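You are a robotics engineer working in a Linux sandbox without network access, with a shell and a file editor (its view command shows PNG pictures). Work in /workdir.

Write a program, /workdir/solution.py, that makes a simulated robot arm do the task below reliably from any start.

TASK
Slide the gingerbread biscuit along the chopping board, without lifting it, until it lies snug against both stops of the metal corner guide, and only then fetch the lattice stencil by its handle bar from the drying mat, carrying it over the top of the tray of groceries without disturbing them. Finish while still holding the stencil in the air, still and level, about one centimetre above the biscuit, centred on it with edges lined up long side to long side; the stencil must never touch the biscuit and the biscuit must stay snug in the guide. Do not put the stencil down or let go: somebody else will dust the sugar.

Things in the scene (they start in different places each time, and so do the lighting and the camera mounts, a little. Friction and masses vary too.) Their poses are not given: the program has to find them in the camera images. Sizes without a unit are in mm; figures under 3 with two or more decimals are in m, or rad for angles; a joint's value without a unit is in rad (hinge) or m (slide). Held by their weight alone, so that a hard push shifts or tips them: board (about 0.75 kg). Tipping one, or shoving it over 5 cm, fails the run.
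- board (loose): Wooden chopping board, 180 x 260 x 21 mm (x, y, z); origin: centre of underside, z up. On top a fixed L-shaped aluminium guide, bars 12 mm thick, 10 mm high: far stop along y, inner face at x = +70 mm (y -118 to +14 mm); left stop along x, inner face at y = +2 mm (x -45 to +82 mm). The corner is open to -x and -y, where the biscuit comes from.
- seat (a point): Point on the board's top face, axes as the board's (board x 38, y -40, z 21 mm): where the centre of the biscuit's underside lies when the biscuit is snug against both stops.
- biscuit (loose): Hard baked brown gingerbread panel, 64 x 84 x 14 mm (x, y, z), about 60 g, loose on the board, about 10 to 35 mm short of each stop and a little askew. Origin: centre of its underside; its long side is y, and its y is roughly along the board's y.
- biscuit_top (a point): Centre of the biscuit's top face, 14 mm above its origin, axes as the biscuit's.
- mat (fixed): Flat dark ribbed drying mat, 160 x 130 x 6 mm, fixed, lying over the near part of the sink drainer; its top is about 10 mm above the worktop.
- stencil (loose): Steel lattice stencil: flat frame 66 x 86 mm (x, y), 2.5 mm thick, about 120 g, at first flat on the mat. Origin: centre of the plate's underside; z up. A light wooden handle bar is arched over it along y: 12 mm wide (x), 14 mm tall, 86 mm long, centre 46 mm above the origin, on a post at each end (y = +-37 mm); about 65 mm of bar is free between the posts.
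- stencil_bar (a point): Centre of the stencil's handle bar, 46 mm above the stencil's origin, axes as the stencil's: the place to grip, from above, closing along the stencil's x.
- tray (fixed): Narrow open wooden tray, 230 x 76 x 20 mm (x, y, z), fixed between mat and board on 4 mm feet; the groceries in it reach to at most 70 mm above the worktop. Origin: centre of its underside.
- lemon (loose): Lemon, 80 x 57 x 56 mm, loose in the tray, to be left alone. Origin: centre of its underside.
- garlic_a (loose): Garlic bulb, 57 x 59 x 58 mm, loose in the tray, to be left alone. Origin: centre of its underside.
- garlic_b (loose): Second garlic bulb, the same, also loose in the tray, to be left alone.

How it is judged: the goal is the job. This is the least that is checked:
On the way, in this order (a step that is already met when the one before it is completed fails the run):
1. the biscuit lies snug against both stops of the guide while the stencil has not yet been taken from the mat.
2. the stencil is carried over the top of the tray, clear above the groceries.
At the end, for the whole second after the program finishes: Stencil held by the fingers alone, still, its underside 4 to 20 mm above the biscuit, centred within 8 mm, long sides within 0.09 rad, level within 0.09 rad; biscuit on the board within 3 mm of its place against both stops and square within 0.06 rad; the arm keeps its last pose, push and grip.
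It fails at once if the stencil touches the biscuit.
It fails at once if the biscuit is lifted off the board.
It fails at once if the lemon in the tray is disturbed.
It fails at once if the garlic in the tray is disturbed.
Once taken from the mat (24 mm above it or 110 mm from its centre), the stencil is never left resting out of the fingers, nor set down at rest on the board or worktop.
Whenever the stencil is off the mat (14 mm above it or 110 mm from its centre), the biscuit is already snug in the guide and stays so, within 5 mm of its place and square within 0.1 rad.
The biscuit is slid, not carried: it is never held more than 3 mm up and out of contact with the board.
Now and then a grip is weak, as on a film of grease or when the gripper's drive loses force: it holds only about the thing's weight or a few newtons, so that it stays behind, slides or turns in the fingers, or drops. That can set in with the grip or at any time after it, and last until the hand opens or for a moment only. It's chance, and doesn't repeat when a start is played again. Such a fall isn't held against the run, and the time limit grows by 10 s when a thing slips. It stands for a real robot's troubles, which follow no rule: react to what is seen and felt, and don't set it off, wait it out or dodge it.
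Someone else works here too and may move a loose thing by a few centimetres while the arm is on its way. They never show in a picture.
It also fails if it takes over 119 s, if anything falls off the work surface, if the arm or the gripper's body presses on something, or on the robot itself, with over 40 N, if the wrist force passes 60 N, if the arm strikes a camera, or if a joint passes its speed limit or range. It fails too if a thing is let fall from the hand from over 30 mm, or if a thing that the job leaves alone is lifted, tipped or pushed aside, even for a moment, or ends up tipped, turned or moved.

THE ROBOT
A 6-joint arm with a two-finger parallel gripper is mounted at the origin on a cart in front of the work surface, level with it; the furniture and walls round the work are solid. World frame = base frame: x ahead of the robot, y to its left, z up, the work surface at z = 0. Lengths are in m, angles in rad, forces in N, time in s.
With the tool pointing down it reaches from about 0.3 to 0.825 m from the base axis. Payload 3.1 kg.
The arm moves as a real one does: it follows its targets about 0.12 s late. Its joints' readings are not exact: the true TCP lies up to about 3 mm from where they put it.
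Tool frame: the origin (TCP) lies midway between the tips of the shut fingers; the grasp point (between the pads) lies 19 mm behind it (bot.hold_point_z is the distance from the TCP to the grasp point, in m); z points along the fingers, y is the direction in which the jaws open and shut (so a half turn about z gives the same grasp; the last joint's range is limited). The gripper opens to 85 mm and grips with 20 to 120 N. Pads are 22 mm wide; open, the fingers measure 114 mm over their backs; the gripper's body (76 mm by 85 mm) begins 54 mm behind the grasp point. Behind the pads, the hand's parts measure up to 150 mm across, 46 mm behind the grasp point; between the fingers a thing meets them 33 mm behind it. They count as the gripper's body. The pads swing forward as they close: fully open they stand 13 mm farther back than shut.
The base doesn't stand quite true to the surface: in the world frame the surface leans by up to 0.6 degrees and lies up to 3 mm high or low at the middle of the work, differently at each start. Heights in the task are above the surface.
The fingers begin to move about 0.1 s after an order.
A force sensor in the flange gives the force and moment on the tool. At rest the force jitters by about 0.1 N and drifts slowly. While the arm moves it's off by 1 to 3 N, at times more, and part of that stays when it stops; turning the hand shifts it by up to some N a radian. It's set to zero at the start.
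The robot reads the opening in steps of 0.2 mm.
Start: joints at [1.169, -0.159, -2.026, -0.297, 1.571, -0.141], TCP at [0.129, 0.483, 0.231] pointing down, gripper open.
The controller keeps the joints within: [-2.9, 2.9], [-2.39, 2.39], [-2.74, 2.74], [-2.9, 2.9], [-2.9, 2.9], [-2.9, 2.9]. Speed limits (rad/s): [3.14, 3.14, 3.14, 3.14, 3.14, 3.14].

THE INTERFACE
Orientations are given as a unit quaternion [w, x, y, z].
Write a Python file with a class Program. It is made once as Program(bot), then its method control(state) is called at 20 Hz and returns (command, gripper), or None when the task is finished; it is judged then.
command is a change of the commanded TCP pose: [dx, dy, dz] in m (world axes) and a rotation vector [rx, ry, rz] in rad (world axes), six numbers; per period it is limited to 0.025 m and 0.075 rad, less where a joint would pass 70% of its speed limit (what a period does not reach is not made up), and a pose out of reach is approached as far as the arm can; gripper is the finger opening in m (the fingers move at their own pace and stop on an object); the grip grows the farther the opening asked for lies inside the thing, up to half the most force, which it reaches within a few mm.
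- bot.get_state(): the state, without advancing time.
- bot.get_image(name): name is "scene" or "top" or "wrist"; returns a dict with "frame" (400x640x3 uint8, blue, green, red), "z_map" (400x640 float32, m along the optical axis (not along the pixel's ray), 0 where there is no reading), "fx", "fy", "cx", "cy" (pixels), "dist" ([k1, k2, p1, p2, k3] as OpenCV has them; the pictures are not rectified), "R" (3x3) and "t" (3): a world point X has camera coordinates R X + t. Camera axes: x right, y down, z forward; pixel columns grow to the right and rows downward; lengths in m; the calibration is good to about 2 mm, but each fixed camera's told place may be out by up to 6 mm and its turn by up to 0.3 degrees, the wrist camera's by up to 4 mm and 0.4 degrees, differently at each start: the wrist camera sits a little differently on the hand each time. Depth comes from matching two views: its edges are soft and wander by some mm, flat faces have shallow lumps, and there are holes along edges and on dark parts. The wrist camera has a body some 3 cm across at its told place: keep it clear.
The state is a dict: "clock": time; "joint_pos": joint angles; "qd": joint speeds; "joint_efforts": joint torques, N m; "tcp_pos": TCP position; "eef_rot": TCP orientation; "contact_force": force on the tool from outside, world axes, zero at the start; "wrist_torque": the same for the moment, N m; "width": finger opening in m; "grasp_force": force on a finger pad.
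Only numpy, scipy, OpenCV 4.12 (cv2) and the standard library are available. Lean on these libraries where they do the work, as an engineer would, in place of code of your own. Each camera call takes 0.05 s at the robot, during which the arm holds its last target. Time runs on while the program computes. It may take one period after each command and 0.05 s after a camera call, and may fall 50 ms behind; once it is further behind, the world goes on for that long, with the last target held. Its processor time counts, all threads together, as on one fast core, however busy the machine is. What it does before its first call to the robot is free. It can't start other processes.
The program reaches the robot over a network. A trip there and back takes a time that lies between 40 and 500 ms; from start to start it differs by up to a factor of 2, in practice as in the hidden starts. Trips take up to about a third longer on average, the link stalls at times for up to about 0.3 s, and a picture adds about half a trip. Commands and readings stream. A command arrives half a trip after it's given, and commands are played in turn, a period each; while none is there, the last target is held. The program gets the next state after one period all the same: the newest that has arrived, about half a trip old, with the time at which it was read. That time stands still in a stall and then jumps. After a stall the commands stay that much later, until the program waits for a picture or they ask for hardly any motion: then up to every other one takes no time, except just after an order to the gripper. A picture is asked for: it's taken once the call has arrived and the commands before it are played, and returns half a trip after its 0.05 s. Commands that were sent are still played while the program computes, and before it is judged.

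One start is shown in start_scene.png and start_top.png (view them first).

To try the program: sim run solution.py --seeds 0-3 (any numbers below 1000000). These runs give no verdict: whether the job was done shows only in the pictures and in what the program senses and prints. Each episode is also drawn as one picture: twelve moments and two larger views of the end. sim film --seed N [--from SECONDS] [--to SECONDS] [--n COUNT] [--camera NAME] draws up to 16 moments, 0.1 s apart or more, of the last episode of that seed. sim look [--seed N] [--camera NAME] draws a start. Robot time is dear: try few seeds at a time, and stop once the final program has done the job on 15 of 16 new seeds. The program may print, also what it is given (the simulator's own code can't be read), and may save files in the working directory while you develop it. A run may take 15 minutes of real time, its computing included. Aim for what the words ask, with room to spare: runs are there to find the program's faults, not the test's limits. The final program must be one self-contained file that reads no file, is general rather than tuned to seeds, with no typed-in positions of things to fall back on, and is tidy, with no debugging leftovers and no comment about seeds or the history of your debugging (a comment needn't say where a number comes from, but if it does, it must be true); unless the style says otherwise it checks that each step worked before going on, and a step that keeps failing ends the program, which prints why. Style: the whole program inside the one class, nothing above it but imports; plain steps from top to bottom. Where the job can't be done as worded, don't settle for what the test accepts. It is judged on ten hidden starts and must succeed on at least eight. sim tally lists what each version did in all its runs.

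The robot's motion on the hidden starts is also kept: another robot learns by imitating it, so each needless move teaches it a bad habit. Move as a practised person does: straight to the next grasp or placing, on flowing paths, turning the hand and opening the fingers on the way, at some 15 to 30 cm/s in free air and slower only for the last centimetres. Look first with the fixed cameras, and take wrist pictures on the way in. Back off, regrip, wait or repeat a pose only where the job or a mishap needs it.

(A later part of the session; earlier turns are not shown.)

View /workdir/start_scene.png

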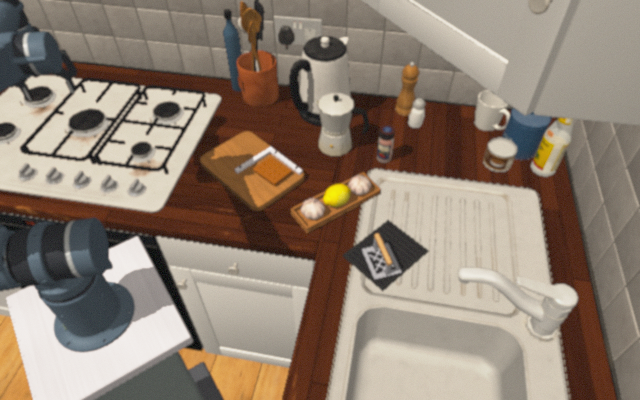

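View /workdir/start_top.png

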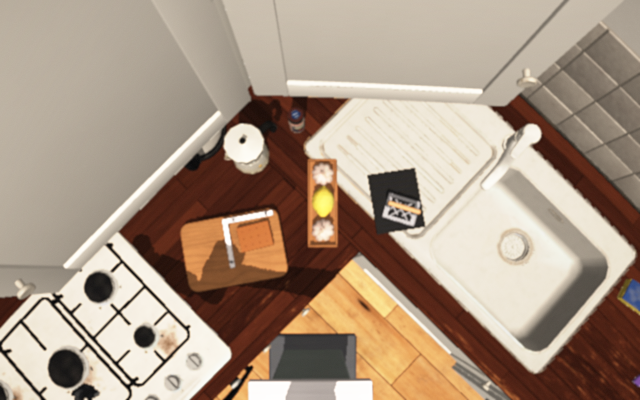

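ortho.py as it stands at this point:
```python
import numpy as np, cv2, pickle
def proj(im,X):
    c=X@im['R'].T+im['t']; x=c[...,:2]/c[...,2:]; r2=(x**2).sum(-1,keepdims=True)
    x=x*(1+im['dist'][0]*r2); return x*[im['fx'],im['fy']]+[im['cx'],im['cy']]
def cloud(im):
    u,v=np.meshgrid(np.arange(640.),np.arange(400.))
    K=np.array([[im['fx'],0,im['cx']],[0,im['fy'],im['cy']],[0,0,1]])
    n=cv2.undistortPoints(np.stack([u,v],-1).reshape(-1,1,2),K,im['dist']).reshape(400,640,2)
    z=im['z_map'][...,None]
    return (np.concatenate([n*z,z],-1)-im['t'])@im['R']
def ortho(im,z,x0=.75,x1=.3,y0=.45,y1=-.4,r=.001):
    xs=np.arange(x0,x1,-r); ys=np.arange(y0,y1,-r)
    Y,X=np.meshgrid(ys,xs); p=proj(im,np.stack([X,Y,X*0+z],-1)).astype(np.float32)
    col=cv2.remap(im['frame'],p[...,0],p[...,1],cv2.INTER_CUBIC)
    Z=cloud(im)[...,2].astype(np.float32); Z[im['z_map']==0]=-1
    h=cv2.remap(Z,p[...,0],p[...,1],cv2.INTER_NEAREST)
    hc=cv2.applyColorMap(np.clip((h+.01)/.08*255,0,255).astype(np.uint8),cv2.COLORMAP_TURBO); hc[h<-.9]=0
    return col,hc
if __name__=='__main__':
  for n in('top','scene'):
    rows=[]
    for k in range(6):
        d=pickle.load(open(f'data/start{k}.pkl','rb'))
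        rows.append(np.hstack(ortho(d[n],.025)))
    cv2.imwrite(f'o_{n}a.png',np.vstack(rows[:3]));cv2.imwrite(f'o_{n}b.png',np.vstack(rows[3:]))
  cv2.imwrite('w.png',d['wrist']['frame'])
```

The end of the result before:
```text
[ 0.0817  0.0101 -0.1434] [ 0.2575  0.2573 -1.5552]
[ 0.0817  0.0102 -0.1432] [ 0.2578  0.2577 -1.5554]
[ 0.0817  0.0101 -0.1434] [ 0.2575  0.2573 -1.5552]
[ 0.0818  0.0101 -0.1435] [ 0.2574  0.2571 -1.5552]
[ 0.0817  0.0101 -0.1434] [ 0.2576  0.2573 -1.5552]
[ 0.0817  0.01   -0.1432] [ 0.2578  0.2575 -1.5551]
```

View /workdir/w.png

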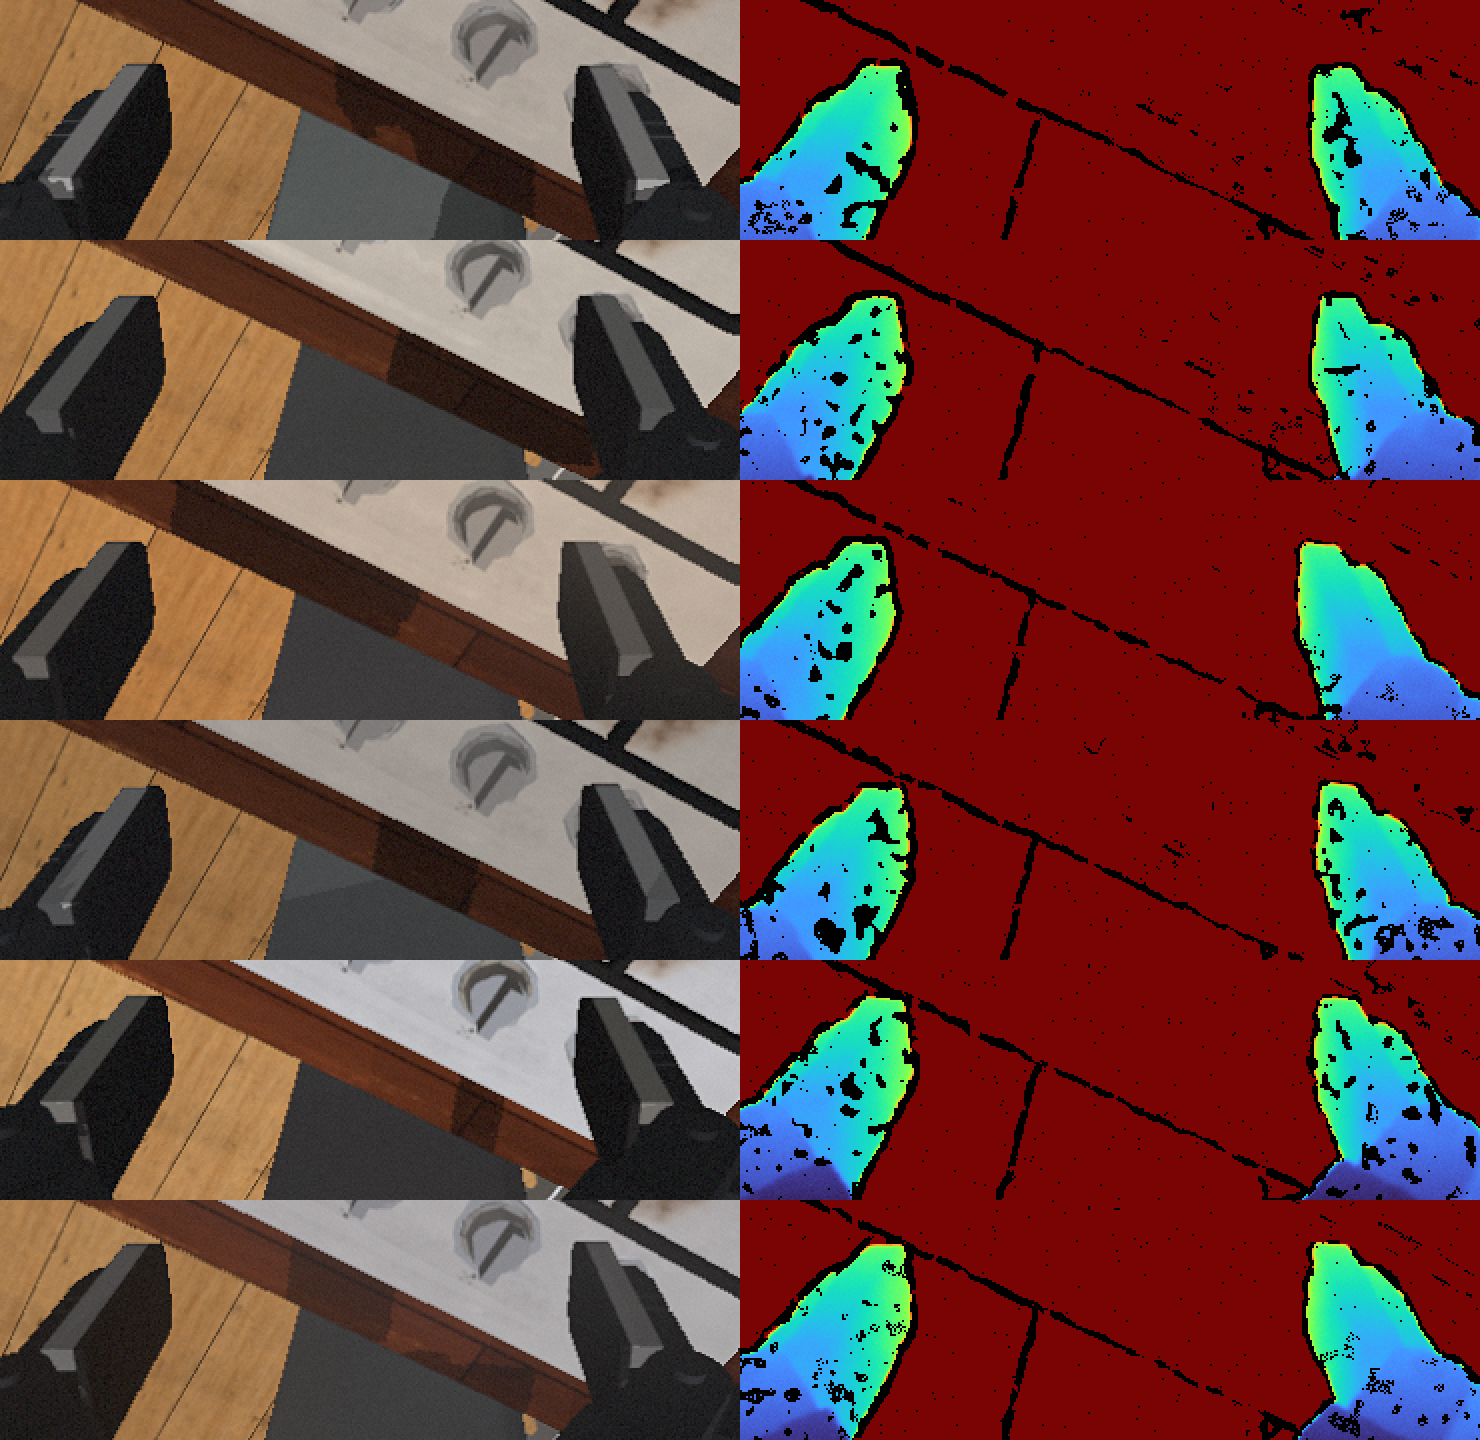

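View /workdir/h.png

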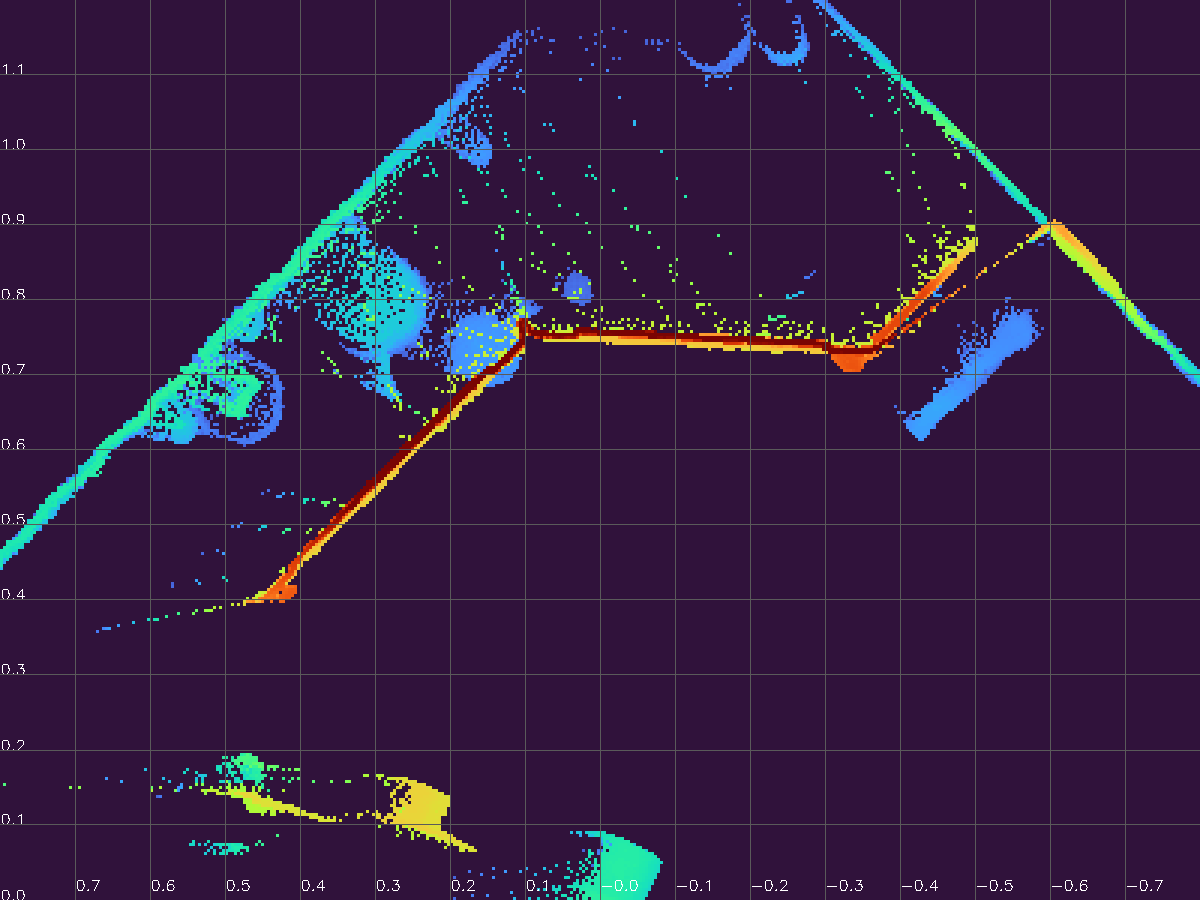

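```bash
cd /workdir; cat > base.py <<'E'
import cv2
import numpy as np
from scipy.spatial.transform import Rotation
class Base:
    def __init__(self, bot):
        self.bot = bot
        self.rays={}
    def cloud(self, view):
        key=view['fx']
        if key not in self.rays:
            pixels = np.mgrid[:400, :640][::-1].reshape(2, -1).T.astype(np.float32)
            K = np.array([[view['fx'], 0, view['cx']], [0, view['fy'], view['cy']], [0, 0, 1]])
            self.rays[key]=cv2.convertPointsToHomogeneous(cv2.undistortPoints(pixels[:, None], K, view['dist']))[:,0]
        z=view['z_map'].ravel(); ok=z>0
        return (self.rays[key][ok]*z[ok,None]-view['t'])@view['R'], view['frame'].reshape(-1,3)[ok]
    def plan(self, view, centre, half, cell):
        P,C=self.cloud(view)
        origin=np.array(centre[:2])-half; shape=np.ceil(2*np.array(half)/cell).astype(int)
        ij=np.round((P[:,:2]-origin)/cell).astype(int)
        ok=np.flatnonzero((ij>=0).all(1)&(ij<shape).all(1)&(P[:,2]<.1))
        ok=ok[np.argsort(P[ok,2])]
        H=np.full(shape,np.nan,np.float32); col=np.zeros((*shape,3),np.float32)
        H[tuple(ij[ok].T)]=P[ok,2]; col[tuple(ij[ok].T)]=C[ok]
        return dict(origin=origin,cell=cell,height=H,colour=col)
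    def match(self, plan, feature, inside, around, yaws):
        cell=plan['cell']; n=int(np.ceil(np.hypot(*np.abs(np.array(around)).reshape(-1,2,2).max((0,2)))/cell))
        gx,gy=np.mgrid[-n:n+1,-n:n+1]*cell
        best=(-np.inf,None)
        for yaw in yaws:
            x,y=np.cos(yaw)*gx+np.sin(yaw)*gy, np.cos(yaw)*gy-np.sin(yaw)*gx
            a,b=(np.any([(x>=x0)&(x<=x1)&(y>=y0)&(y<=y1) for x0,x1,y0,y1 in r],0) for r in (inside,around))
            b&=~a
            s=cv2.filter2D(feature,-1,(a/a.sum()-b/b.sum()).astype(np.float32),borderType=cv2.BORDER_CONSTANT)
            _,top,_,(j,i)=cv2.minMaxLoc(s)
            if top>best[0]: best=(top,np.r_[plan['origin']+cell*np.array([i,j]),yaw])
        return best
    def coarse(self, view):
        p=self.plan(view,(.55,0),np.array([.3,.5]),.003)
        b,g,r=np.moveaxis(p['colour'],-1,0); h=np.nan_to_num(p['height'])
        white=(b>.7*r)&(r>110)&(h>.005)&(h<.05); wood=(b<.7*r)&(g>.5*r)&(r>80)&(h>.005)
        G=[(.032,.044,-.078,.054),(-.083,.044,.042,.054)]
        sg,guide=self.match(p,white.astype(np.float32)-wood,G,[(-.1,.05,-.085,.08)],np.arange(-.6,.61,.05))
        sb,bar=self.match(p,(np.clip(h,0,.06)*(1+wood)/.12).astype(np.float32),[(-.006,.006,-.043,.043)],[(-.03,.03,-.055,.055)],np.arange(-1.5,1.6,.1))
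        return sg,guide,sb,bar
E
cat > t2.py <<'E'
from base import *; import pickle,time
np.set_printoptions(precision=4,suppress=True)
B=Base(None)
for k in range(6):
    d=pickle.load(open(f'data/start{k}.pkl','rb'));t=time.process_time()
    print(B.coarse(d['top']),time.process_time()-t)
E
python3 t2.py
```

```text
(1.8121227025985718, array([ 0.493,  0.136, -0.15 ]), 0.5714816451072693, array([ 0.598, -0.23 ,  0.   ])) 0.6050246800000001
(1.819868803024292, array([0.487, 0.133, 0.05 ]), 0.5903179049491882, array([ 0.616, -0.26 ,  0.5  ])) 0.49263220800000007
(1.780688762664795, array([0.508, 0.19 , 0.2  ]), 0.6139381527900696, array([ 0.601, -0.242, -0.1  ])) 0.5031164450000001
(1.8469985723495483, array([ 0.508,  0.133, -0.2  ]), 0.6046179533004761, array([ 0.628, -0.242, -0.5  ])) 0.4930205900000004
(1.769426703453064, array([ 0.517,  0.163, -0.1  ]), 0.39648956060409546, array([ 0.544, -0.041, -1.5  ])) 0.48814897299999993
(1.8195433616638184, array([ 0.514,  0.148, -0.2  ]), 0.333687424659729, array([ 0.619, -0.221, -0.1  ])) 0.49009044200000007
```

```bash
cd /workdir; cat >> base.py <<'E'
    def bar(self,p):
        h=np.nan_to_num(p['height'],nan=-.01); h=cv2.morphologyEx(np.maximum(h,-.01),cv2.MORPH_CLOSE,np.ones((3,3)))
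        k=int(.03/p['cell'])|1
        ridge=cv2.morphologyEx(h,cv2.MORPH_TOPHAT,cv2.getStructuringElement(cv2.MORPH_ELLIPSE,(k,k)))
        n,lab,stats,_=cv2.connectedComponentsWithStats((ridge>.025).astype(np.uint8))
        out=[]
        for i in np.flatnonzero(stats[:,4]*p['cell']**2>3e-4)[1:]:
            ij=np.argwhere(lab==i); xy=p['origin']+ij*p['cell']; c=xy.mean(0); _,s,V=np.linalg.svd(xy-c,full_matrices=False)
            size=s*np.sqrt(12/len(xy))
            out.append((np.abs(size-(.086,.012)).sum(),np.r_[c,np.arctan(-V[0,0]/V[0,1])],size,np.median(h[tuple(ij.T)]),np.nanmedian(p['colour'][tuple(ij.T)],0)))
        return sorted(out,key=lambda o:o[0])
E
cat > t2.py <<'E'
from base import *; import pickle,time
np.set_printoptions(precision=4,suppress=True)
B=Base(None)
for k in range(6):
    d=pickle.load(open(f'data/start{k}.pkl','rb'));t=time.process_time()
    for o in B.bar(B.plan(d['top'],(.55,0),np.array([.3,.5]),.003))[:3]: print(k,o)
    print(time.process_time()-t)
E
python3 t2.py
{ cat base.py; cat <<'E'
import pickle,os
class Program(Base):
    def __init__(s,bot):
        super().__init__(bot); s.g=s.run(); s.log=[]; s.pics=[]; s.w=.085
    def control(s,st):
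        s.st=st
        c=next(s.g,None)
        if c is None:
            pickle.dump((s.log,s.pics),open(f"/workdir/data/look{len([f for f in os.listdir('/workdir/data') if f.startswith('look')])}.pkl",'wb')); return None
        s.log.append((st,s.p.copy(),s.R.as_quat()))
        return c,s.w
    def go(s,p,yaw,T,hold=0):
        R=Rotation.from_euler('xz',[np.pi,yaw]); p0=s.p;R0=s.R; rv=(R*R0.inv()).as_rotvec(); n=int(T*20)
        for i in range(1,n+1+hold):
            u=min(1,i/n);u=u**3*(10-15*u+6*u*u)
            pn=p0+u*(np.array(p)-p0);Rn=Rotation.from_rotvec(u*rv)*R0
            c=np.r_[pn-s.p,(Rn*s.R.inv()).as_rotvec()]; s.p,s.R=pn,Rn
            yield c
    def pic(s):
        v=s.bot.get_image('wrist'); s.pics.append((v,s.bot.get_state(),s.st))
    def run(s):
        s.p=s.st['tcp_pos'].copy(); s.R=Rotation.from_quat(s.st['eef_rot'],scalar_first=True)
        top=s.bot.get_image('top'); _,g,_,_=s.coarse(top); b=s.bar(s.plan(top,(.55,0),np.array([.3,.5]),.003))[0][1]
        s.pics.append((top,g,b))
        Rg=Rotation.from_euler('z',g[2]).as_matrix()[:2,:2]
        s.w=.055
        yield from s.go([*(g[:2]+Rg@[-.045,-.05]),.12],g[2]+.65,2.4); s.pic()
        yield from s.go([*(g[:2]+Rg@[-.045,-.05]),.12],g[2]+.65,.05,12); s.pic()
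        yield from s.go([*(g[:2]+Rg@[-.05,-.055]),.055],g[2]+.65,1,8); s.pic()
        yield from s.go([*(g[:2]+Rg@[-.03,-.035]),.055],g[2]+.65,1.5,8)
        yield from s.go([*(g[:2]+Rg@[-.03,-.035]),.14],g[2]+.65,.8)
        s.w=.045
        yield from s.go([*b[:2],.14],b[2]+np.pi/2,2.4,4); s.pic()
        yield from s.go([*b[:2],.09],b[2]+np.pi/2,.8,8); s.pic()
E
} > look.py; sim run look.py --seeds 0,3,4 || sim run look.py --seeds 3-5; ls pics
```

```text
0 (np.float64(0.0024984510797844556), array([ 0.5991, -0.2295,  0.0384]), array([0.085 , 0.0135]), np.float32(0.05573411), array([122., 184., 239.], dtype=float32))
0 (np.float64(0.025430323826978775), array([ 0.2943,  0.3223, -0.9877]), array([0.0634, 0.0092]), np.float32(0.046050794), array([86.5, 89. , 92. ], dtype=float32))
0 (np.float64(0.035686342932404524), array([ 0.3654,  0.384 , -0.7985]), array([0.121 , 0.0127]), np.float32(0.046846054), array([90. , 92. , 95.5], dtype=float32))
0.25392599300000007
1 (np.float64(0.005611186071864392), array([ 0.6158, -0.2585,  0.4502]), array([0.0804, 0.012 ]), np.float32(0.057814084), array([150.5, 201. , 241.5], dtype=float32))
1 (np.float64(0.00598115001787539), array([ 0.3778,  0.3975, -0.7238]), array([0.0918, 0.0118]), np.float32(0.042207018), array([57. , 59. , 63.5], dtype=float32))
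1 (np.float64(0.022848300559580644), array([ 0.3012,  0.3201, -0.7341]), array([0.0675, 0.0077]), np.float32(0.041142333), array([64. , 67.5, 72. ], dtype=float32))
0.12490925199999992
2 (np.float64(0.010112216487696954), array([ 0.6022, -0.2457, -0.0494]), array([0.078 , 0.0141]), np.float32(0.049379587), array([146., 217., 251.], dtype=float32))
2 (np.float64(0.048532001361891446), array([0.8135, 0.2047, 0.5503]), array([0.0394, 0.0139]), np.float32(0.023524772), array([13. , 22. , 56.5], dtype=float32))
2 (np.float64(0.05179202109436504), array([ 0.7207, -0.4911,  1.0771]), array([0.0352, 0.011 ]), np.float32(0.04591867), array([190.5, 209.5, 223. ], dtype=float32))
0.11224917599999995
3 (np.float64(0.004263366805883354), array([ 0.3816,  0.4049, -0.6653]), array([0.0835, 0.0102]), np.float32(0.04271015), array([55., 60., 65.], dtype=float32))
3 (np.float64(0.009970213964899298), array([ 0.6297, -0.242 , -0.4362]), array([0.0802, 0.0162]), np.float32(0.05390744), array([145., 193., 242.], dtype=float32))
3 (np.float64(0.03015793539597808), array([0.5384, 0.4773, 0.7019]), array([0.0574, 0.0136]), np.float32(0.049996715), array([21., 33., 72.], dtype=float32))
0.12941019100000006
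4 (np.float64(0.007320272642926003), array([ 0.586 , -0.2059,  0.2657]), array([0.0919, 0.0106]), np.float32(0.038667865), array([184., 241., 254.], dtype=float32))
4 (np.float64(0.05452686427170037), array([0.7975, 0.088 , 0.3206]), array([0.0421, 0.0226]), np.float32(0.056455106), array([15., 21., 39.], dtype=float32))
4 (np.float64(0.07123088529983901), array([0.7208, 0.1421, 0.6337]), array([0.1103, 0.0589]), np.float32(0.039798975), array([109., 122., 136.], dtype=float32))
0.12699057199999997
5 (np.float64(0.004701577966722929), array([ 0.3995,  0.4282, -0.8033]), array([0.0876, 0.0089]), np.float32(0.039830294), array([53. , 53.5, 54.5], dtype=float32))
5 (np.float64(0.009054406132884326), array([ 0.6185, -0.2292, -0.1039]), array([0.0785, 0.0136]), np.float32(0.048193075), array([178., 239., 255.], dtype=float32))
5 (np.float64(0.015266929571070977), array([0.7546, 0.2408, 0.7041]), array([0.0782, 0.0195]), np.float32(0.044238545), array([84., 90., 99.], dtype=float32))
0.13729213800000006
seed 0: ran (16.19 s, 0.2 s of it while the program computed)
  peaks (forces smoothed over 0.04 s; joint_speed as a share of its limit): {'wrist_N': 2.18, 'joint_speed': 0.31}
seed 3: ran (15.63 s, 0.23 s of it while the program computed)
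  peaks (forces smoothed over 0.04 s; joint_speed as a share of its limit): {'wrist_N': 2.66, 'joint_speed': 0.46}
seed 4: ran (16.28 s, 0.21 s of it while the program computed)
  peaks (forces smoothed over 0.04 s; joint_speed as a share of its limit): {'wrist_N': 5.04, 'joint_speed': 0.29}
seed 0 drawn, picture: /workdir/pics/film_9_0.png
seed 3 drawn, picture: /workdir/pics/film_9_3.png
seed 4 drawn, picture: /workdir/pics/film_9_4.png
3 run
film_9_0.png
film_9_3.png
film_9_4.png
```

```bash
cd /workdir; cat > t3.py <<'E'
from ortho import *
from scipy.spatial.transform import Rotation as Ro
np.set_printoptions(precision=2,suppress=True,linewidth=160)
for k in range(3):
    log,pics=pickle.load(open(f'data/look{k}.pkl','rb'))
    rows=[]
    for i in (1,3,4):
        v,s1,s0=pics[i]
        Z=cloud(v)[...,2]; hc=cv2.applyColorMap(np.clip((Z-0)/.07*255,0,255).astype(np.uint8),cv2.COLORMAP_TURBO); hc[v['z_map']==0]=0
        rows.append(np.hstack([v['frame'],hc]))
    cv2.imwrite(f'l{k}.png',np.vstack(rows))
    for v,s1,s0 in pics[1:]:
        R=Ro.from_quat(s1['eef_rot'],scalar_first=True).as_matrix()
        print(s0['clock'],s1['clock'],1e3*R.T@(-v['R'].T@v['t']-s1['tcp_pos']),s1['width'])
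    if k!=1:
      for st,p,q in log[::4]:
        print('%.2f'%st['clock'],1e3*p,1e3*(st['tcp_pos']-p),1e3*(Ro.from_quat(st['eef_rot'],scalar_first=True)*Ro.from_quat(q).inv()).as_rotvec(),st['contact_force'],'%.4f'%st['width'])
E
python3 t3.py
```

View /workdir/l0.png

View /workdir/l2.png

View /workdir/pics/film_9_0.png

```text
2.975 3.5583 [  81.29    9.13 -143.27] 0.055028999999999995
4.2083 4.7333 [  81.92    9.74 -143.34] 0.055028999999999995
6.1 6.625 [  81.84   10.16 -143.49] 0.055028999999999995
11.9417 12.4333 [  82.01   10.21 -143.66] 0.045069
13.6417 14.2 [  81.73   10.11 -143.39] 0.045069
0.00 [129.22 478.89 223.53] [-0.03  0.03  0.01] [-0.    0.    0.05] [0. 0. 0.] 0.0854
0.78 [132.22 475.1  222.55] [-2.93  3.73  0.83] [-0.49  0.23  5.58] [ 0.07 -0.48 -1.11] 0.0854
0.97 [144.57 459.51 218.49] [-15.28  19.32   4.88] [-1.05  0.78 29.31] [ 0.38 -0.31 -1.21] 0.0854
1.13 [169.15 428.49 210.42] [-39.84  50.32  13.07] [-1.96  1.75 76.44] [ 0.38  0.06 -1.33] 0.0675
1.39 [205.41 382.71 198.52] [-68.72  88.64  28.21] [ 10.11  -3.8  134.49] [-0.65  0.31  0.3 ] 0.0550
1.59 [250.3  326.04 183.78] [-96.76 122.34  37.86] [ 12.    -3.77 189.29] [-0.41 -1.43  1.34] 0.0550
1.79 [299.18 264.34 167.73] [-113.93  144.98   43.98] [ 11.83  -3.88 222.86] [ 1.02 -1.28  0.17] 0.0550
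1.98 [346.71 204.33 152.13] [-121.28  155.63   46.89] [ 11.32  -5.67 238.23] [ 1.03 -0.43 -0.17] 0.0550
2.19 [387.79 152.48 138.64] [-112.17  145.69   44.31] [ 10.37  -8.8  222.11] [-0.1   0.37 -1.97] 0.0550
2.38 [418.45 113.77 128.57] [-95.26 125.92  40.99] [ 10.07 -16.1  191.1 ] [-0.66  0.5   1.83] 0.0550
2.58 [436.79  90.62 122.55] [-68.43  91.68  32.56] [  8.23 -18.79 137.7 ] [ 1.57 -1.42 -1.98] 0.0550
2.79 [443.86  81.7  120.23] [-41.23  49.92  18.07] [  4.65 -11.09  73.47] [ 1.34 -2.45 -0.45] 0.0550
2.98 [444.56  80.81 120.  ] [-19.94  21.64  11.14] [  0.83 -12.35  32.1 ] [ 0.92 -2.03 -1.36] 0.0550
3.79 [444.56  80.81 120.  ] [-0.38  4.22  7.72] [  9.17 -16.85   4.58] [ 0.57 -1.26 -0.68] 0.0550
3.98 [444.56  80.81 120.  ] [-0.34  4.26  7.74] [  9.29 -16.89   4.59] [ 0.24 -1.33 -0.44] 0.0550
4.18 [444.56  80.81 120.  ] [-0.32  4.27  7.75] [  9.34 -16.91   4.59] [ 0.16 -0.92 -0.9 ] 0.0550
4.88 [444.28  80.51 116.24] [ 0.03  4.2  11.53] [  9.41 -16.93   3.71] [ 0.36 -0.86 -0.69] 0.0550
5.07 [443.05  79.15  99.37] [ 1.27  5.55 28.4 ] [  9.41 -16.94   3.7 ] [ 0.43 -1.19 -0.46] 0.0550
5.28 [441.32  77.23  75.63] [ 4.07  7.5  51.91] [  9.49 -19.78   3.72] [ 0.38 -0.84 -0.95] 0.0550
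5.47 [440.09  75.87  58.76] [ 5.55  8.11 59.26] [  9.48 -21.66   4.3 ] [ 0.29 -1.   -1.52] 0.0550
5.68 [439.81  75.57  55.  ] [ 3.9   6.69 41.12] [  9.38 -20.37   4.29] [ 0.29 -1.03  0.39] 0.0550
5.86 [439.81  75.57  55.  ] [ 2.26  5.1  21.84] [  9.29 -19.12   4.18] [ 0.54 -1.37 -0.74] 0.0550
6.05 [439.81  75.57  55.  ] [ 0.83  4.19 10.19] [  9.23 -17.99   4.15] [ 0.4  -1.4  -0.16] 0.0550
6.71 [440.18  75.97  55.  ] [-0.55  3.77  7.92] [  9.52 -17.33   4.29] [ 0.79 -0.91 -0.4 ] 0.0550
6.96 [442.12  78.13  55.  ] [-2.53  1.7   7.89] [  9.87 -17.26   4.3 ] [ 0.79 -0.83  0.13] 0.0550
7.19 [445.83  82.23  55.  ] [-6.42 -2.39  7.44] [  9.86 -16.25   4.33] [ 0.61 -0.97 -0.24] 0.0550
7.32 [450.48  87.36  55.  ] [-11.43  -7.55   6.49] [  9.82 -14.09   4.3 ] [ 0.56 -1.13 -0.35] 0.0550
7.56 [454.8   92.14  55.  ] [-13.62  -9.76   6.19] [  9.9  -13.55   3.35] [ 1.   -1.73 -0.8 ] 0.0550
7.77 [457.69  95.33  55.  ] [-11.12  -7.67   7.48] [ 10.16 -16.93   4.2 ] [ 0.51 -1.67 -0.58] 0.0550
7.97 [458.74  96.49  55.  ] [-6.91 -3.35  8.1 ] [ 10.46 -18.97   4.58] [ 0.52 -1.32 -0.33] 0.0550
8.19 [458.79  96.54  55.  ] [-2.7   1.52  8.02] [ 10.62 -18.33   4.56] [ 0.4  -2.17 -0.88] 0.0550
8.37 [458.79  96.54  55.  ] [-0.88  3.5   7.89] [  9.9  -17.6    4.47] [ 0.41 -1.91 -0.45] 0.0550
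8.58 [458.79  96.54  56.36] [-0.28  4.18  6.45] [  9.58 -17.18   4.37] [ 0.45 -1.47 -0.73] 0.0550
8.73 [458.79  96.54  78.39] [ -0.27   4.18 -15.6 ] [  9.49 -17.07   4.32] [ 0.33 -1.63 -0.82] 0.0550
8.97 [458.79  96.54 116.61] [ -0.35   4.16 -53.89] [  9.39 -16.57   4.33] [ 0.84 -1.7  -0.98] 0.0550
9.15 [458.79  96.54 138.64] [ -1.98   4.01 -71.16] [ 8.9  -8.72  4.17] [ 1.48 -1.77 -1.56] 0.0550
9.36 [458.89  96.3  140.  ] [ -1.12   4.37 -39.56] [  9.06 -11.     3.42] [-0.13 -1.16 -0.1 ] 0.0550
9.57 [461.31  90.85 140.  ] [-2.69  9.88 -4.33] [  9.43 -14.6  -16.87] [ 1.12 -2.4   1.08] 0.0550
9.76 [468.91  73.64 140.  ] [-10.74  27.05   5.71] [  9.85 -13.85 -80.92] [ 0.92 -1.24 -0.26] 0.0550
9.91 [482.68  42.5  140.  ] [-24.45  58.19   6.53] [  10.66  -13.38 -194.49] [ 0.83 -1.35 -0.29] 0.0451
10.17 [501.99  -1.16 140.  ] [-38.51  95.46  10.04] [  17.71  -18.42 -299.76] [ 0.52 -0.47 -0.93] 0.0451
10.34 [525.07 -53.36 140.  ] [-52.42 126.39  10.23] [  15.56  -17.58 -419.66] [-0.05 -0.86 -1.19] 0.0451
10.58 [ 549.48 -108.57  140.  ] [-56.8  137.26  10.5 ] [  16.87  -15.7  -468.33] [ 1.61 -0.41 -1.43] 0.0451
10.79 [ 572.56 -160.77  140.  ] [-59.91 148.58  10.55] [  23.37  -11.65 -494.09] [-0.79  6.66 -1.48] 0.0451
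10.97 [ 591.86 -204.43  140.  ] [-56.93 142.29  10.62] [  21.07   -8.61 -475.33] [ 1.12 -0.17 -0.34] 0.0451
11.18 [ 605.63 -235.56  140.  ] [-47.01 120.5   10.6 ] [  20.85   -5.44 -396.69] [-0.21  1.46 -1.68] 0.0451
11.39 [ 613.24 -252.77  140.  ] [-30.53  84.68  10.57] [  21.23   -3.1  -263.37] [-0.45  0.13 -1.28] 0.0451
11.55 [ 615.65 -258.23  140.  ] [-18.74  58.    10.49] [  21.88   -2.19 -166.62] [-1.04  0.5  -0.04] 0.0451
11.78 [ 615.76 -258.47  140.  ] [-6.03 22.51 10.39] [ 22.71  -1.91 -55.93] [-2.13  0.11 -1.35] 0.0451
12.48 [ 615.76 -258.47  139.2 ] [-0.26  4.3   8.68] [18.65  4.79  4.44] [-1.21  0.63 -0.58] 0.0451
12.67 [ 615.76 -258.47  126.24] [-0.29  4.2  21.55] [18.71  4.88  4.35] [-1.38  0.62 -0.47] 0.0451
12.90 [ 615.76 -258.47  103.76] [-0.3   4.17 43.97] [18.74  4.97  4.32] [-1.04  0.75 -0.69] 0.0451
13.08 [ 615.76 -258.47   90.8 ] [ 0.55  3.74 54.33] [18.54  4.6   4.39] [-1.46  0.34 -0.59] 0.0451
13.25 [ 615.76 -258.47   90.  ] [ 1.07  3.5  41.43] [17.47  2.64  4.47] [-1.97 -0.2  -0.7 ] 0.0451
13.50 [ 615.76 -258.47   90.  ] [-0.28  4.22 14.08] [19.35  6.04  4.41] [-0.41  1.31 -1.04] 0.0451
2.95 3.675 [  81.06    9.71 -143.42] 0.055028999999999995
4.3417 4.875 [  81.75   10.07 -143.34] 0.055028999999999995
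6.3417 6.975 [  81.88   10.11 -143.57] 0.055028999999999995
12.2417 12.9 [  81.71   10.11 -143.33] 0.045069
14.0917 14.7167 [  81.81   10.09 -143.44] 0.045069
3.0333 3.7917 [  80.79    9.78 -143.24] 0.055028999999999995
4.3917 5.0917 [  81.75   10.08 -143.34] 0.055028999999999995
6.5 7.1083 [  81.96    9.94 -143.64] 0.055028999999999995
12.3917 12.9667 [  81.73   10.11 -143.35] 0.045069
14.1833 14.775 [  81.8    10.08 -143.5 ] 0.045069
0.00 [124.77 480.11 223.55] [-0.03  0.03  0.01] [-0.    0.    0.08] [0. 0. 0.] 0.0854
0.84 [127.96 476.57 222.56] [-3.25  3.54  0.89] [-0.34  0.22  8.35] [ 0.8   0.29 -0.35] 0.0854
0.97 [141.09 461.99 218.51] [-16.38  18.11   4.92] [-0.85  0.88 42.2 ] [ 0.74  0.34 -0.88] 0.0854
1.25 [167.21 432.99 210.44] [-42.24  47.04  13.03] [ -1.63   2.26 108.92] [ 0.04  0.53 -0.5 ] 0.0687
1.42 [205.76 390.19 198.53] [-74.    87.05  28.65] [  8.1   -1.78 193.27] [ 0.88  0.03 -0.24] 0.0550
1.65 [253.48 337.21 183.79] [-102.02  119.99   39.72] [ 10.78  -4.47 267.13] [-2.68  0.38  0.41] 0.0550
1.85 [305.43 279.52 167.74] [-124.28  145.35   47.23] [  9.42  -5.75 325.48] [ 0.51  2.3  -0.54] 0.0550
2.05 [355.96 223.42 152.13] [-133.31  155.89   50.39] [  8.07  -7.43 349.42] [-0.81  2.55  0.83] 0.0550
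2.23 [399.62 174.94 138.64] [-134.07  157.17   50.82] [  6.66  -9.23 351.77] [-1.29  1.28  0.74] 0.0550
2.46 [432.22 138.75 128.57] [-109.11  129.88   45.64] [  6.86 -16.36 286.17] [0.23 1.98 1.22] 0.0550
2.55 [451.71 117.1  122.55] [-114.24  134.29   47.48] [ -0.89 -19.37 300.85] [-1.77  2.13 -0.31] 0.0550
2.83 [459.22 108.76 120.23] [-64.26  72.41  26.88] [ -3.94 -13.09 159.66] [ 0.58  3.9  -1.15] 0.0550
3.03 [459.96 107.94 120.  ] [-31.16  33.47  16.23] [ -6.13 -14.27  71.21] [-1.09  3.88 -1.71] 0.0550
3.97 [459.96 107.94 120.  ] [4.14 2.65 7.7 ] [  3.74 -18.9   -4.99] [-0.5   4.35 -0.58] 0.0550
4.16 [459.96 107.94 120.  ] [4.18 2.69 7.72] [  3.9  -18.93  -4.98] [-0.8   4.31 -0.72] 0.0550
4.38 [459.96 107.94 120.  ] [4.2  2.71 7.74] [  3.97 -18.96  -4.98] [-0.81  4.45 -0.67] 0.0550
5.18 [459.62 107.71 116.24] [ 4.55  2.95 11.51] [  4.01 -18.96  -4.98] [-0.56  4.11 -0.59] 0.0550
5.40 [458.09 106.7   99.37] [ 6.08  3.96 28.38] [  4.01 -18.97  -4.98] [-0.57  4.38 -0.6 ] 0.0550
5.54 [455.94 105.27  75.63] [ 8.23  5.39 52.12] [  4.02 -18.98  -4.96] [-0.49  4.15 -0.57] 0.0550
5.83 [454.41 104.26  58.76] [11.65  6.57 68.56] [  4.46 -24.1   -4.96] [-0.76  3.73 -0.31] 0.0550
6.03 [454.07 104.03  55.  ] [10.6   6.67 56.97] [  4.42 -23.93  -2.81] [ 0.03  3.28 -0.59] 0.0550
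6.24 [454.07 104.03  55.  ] [ 8.08  6.16 32.71] [  4.28 -22.78  -0.77] [-1.02  3.89 -0.32] 0.0550
6.45 [454.07 104.03  55.  ] [ 6.07  4.96 14.18] [  4.14 -21.58  -0.95] [-0.46  3.87 -1.16] 0.0550
7.25 [454.52 104.33  55.  ] [3.77 2.74 7.82] [  4.54 -19.14  -4.52] [-0.18  4.02 -0.21] 0.0550
7.45 [456.94 105.93  55.  ] [1.32 1.13 7.79] [  4.54 -19.07  -4.52] [-0.38  3.82 -0.2 ] 0.0550
7.66 [461.55 108.99  55.  ] [-3.33 -1.92  7.71] [  4.53 -18.91  -4.51] [-0.13  4.22  0.23] 0.0550
7.83 [467.33 112.82  55.  ] [-9.22 -5.75  7.37] [  4.47 -18.17  -4.5 ] [ 0.08  3.97 -0.38] 0.0550
8.07 [472.7  116.38  55.  ] [-13.89  -9.22   5.52] [  4.13 -14.5   -4.84] [-0.7   3.2  -0.99] 0.0550
8.25 [476.28 118.75  55.  ] [-11.34  -8.24   7.48] [  4.74 -20.    -5.55] [-0.33  4.19 -0.03] 0.0550
8.45 [477.58 119.62  55.  ] [-6.8  -4.56  7.78] [  4.91 -19.98  -4.65] [-1.37  4.18 -0.5 ] 0.0550
8.62 [477.64 119.66  55.  ] [-2.09 -1.08  7.77] [  4.99 -19.41  -4.31] [-0.78  3.56 -0.78] 0.0550
8.79 [477.64 119.66  55.  ] [1.43 1.38 7.76] [  5.05 -19.12  -4.28] [-0.7   3.81 -0.45] 0.0550
9.03 [477.64 119.66  56.36] [3.88 2.87 6.38] [  4.4  -19.01  -4.4 ] [-0.45  3.74 -0.34] 0.0550
9.22 [477.64 119.66  78.39] [  4.13   2.97 -15.65] [  4.18 -18.97  -4.47] [-0.52  3.93 -0.27] 0.0550
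9.45 [477.64 119.66 116.61] [  4.14   2.96 -53.86] [  4.08 -18.92  -4.49] [-0.66  3.6  -0.34] 0.0550
9.64 [477.64 119.66 138.64] [  2.27   2.76 -75.08] [  3.13 -10.24  -4.5 ] [-0.13  4.11 -0.99] 0.0550
9.82 [477.59 119.87 140.  ] [  3.07   2.62 -53.85] [  3.3  -11.84  -4.71] [-0.29  3.23 -1.13] 0.0550
10.00 [476.39 124.61 140.  ] [  5.62  -1.95 -20.48] [  3.84 -16.6   -9.54] [-0.66  3.15  0.63] 0.0550
10.22 [472.61 139.56 140.  ] [  9.23 -16.92   3.08] [  4.   -16.85 -24.91] [-0.25  4.85  0.33] 0.0550
10.45 [465.76 166.63 140.  ] [ 15.46 -43.54   6.43] [  4.19 -16.31 -52.35] [-0.89  3.88 -0.95] 0.0451
10.65 [456.15 204.57 140.  ] [ 23.82 -75.43   7.26] [  4.9  -17.73 -85.35] [-0.95  2.97 -0.86] 0.0451
10.86 [444.67 249.94 140.  ] [  31.36 -104.44    8.18] [   5.38  -19.39 -115.09] [-0.41  3.52 -0.86] 0.0451
11.05 [432.52 297.92 140.  ] [  37.11 -125.33   10.34] [   7.42  -23.1  -136.55] [-1.18  4.86  0.38] 0.0451
11.24 [421.04 343.29 140.  ] [  39.19 -134.09   10.36] [   8.45  -22.31 -145.44] [-1.81  2.94 -0.39] 0.0451
11.46 [411.44 381.23 140.  ] [  36.27 -122.85   10.35] [   9.52  -21.45 -133.71] [ 0.19  3.84 -0.65] 0.0451
11.63 [404.59 408.29 140.  ] [  32.73 -107.97   10.65] [  11.05  -22.01 -118.4 ] [-0.46  1.96 -2.14] 0.0451
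11.84 [400.8  423.25 140.  ] [ 24.51 -75.8   10.77] [ 12.14 -21.78 -85.18] [-1.25  1.79 -0.42] 0.0451
12.03 [399.6  427.99 140.  ] [ 15.72 -44.58  10.78] [ 12.65 -21.35 -51.5 ] [-0.88  1.54 -0.08] 0.0451
12.25 [399.55 428.2  140.  ] [  6.36 -13.23   8.96] [ 13.24 -16.59 -18.37] [ 0.15  3.54 -1.2 ] 0.0451
13.02 [399.55 428.2  139.2 ] [4.22 2.88 8.56] [  9.85 -16.71  -4.71] [-0.91  2.65 -0.24] 0.0451
13.14 [399.55 428.2  126.24] [ 4.19  2.91 21.51] [  9.8  -16.72  -4.63] [-0.59  2.48 -0.14] 0.0451
13.44 [399.55 428.2  103.76] [ 4.15  2.94 43.96] [  9.73 -16.72  -4.52] [-0.56  2.3  -0.07] 0.0451
13.62 [399.55 428.2   90.8 ] [ 4.22  3.05 54.77] [  8.37 -15.09  -4.45] [-1.18  2.88 -0.77] 0.0451
13.85 [399.55 428.2   90.  ] [ 5.19  3.86 40.01] [ 11.06 -18.28  -4.47] [-0.6   2.05 -0.35] 0.0451
14.02 [399.55 428.2   90.  ] [ 4.74  3.45 21.16] [  9.69 -16.68  -4.5 ] [-1.46  2.7   0.8 ] 0.0451
```

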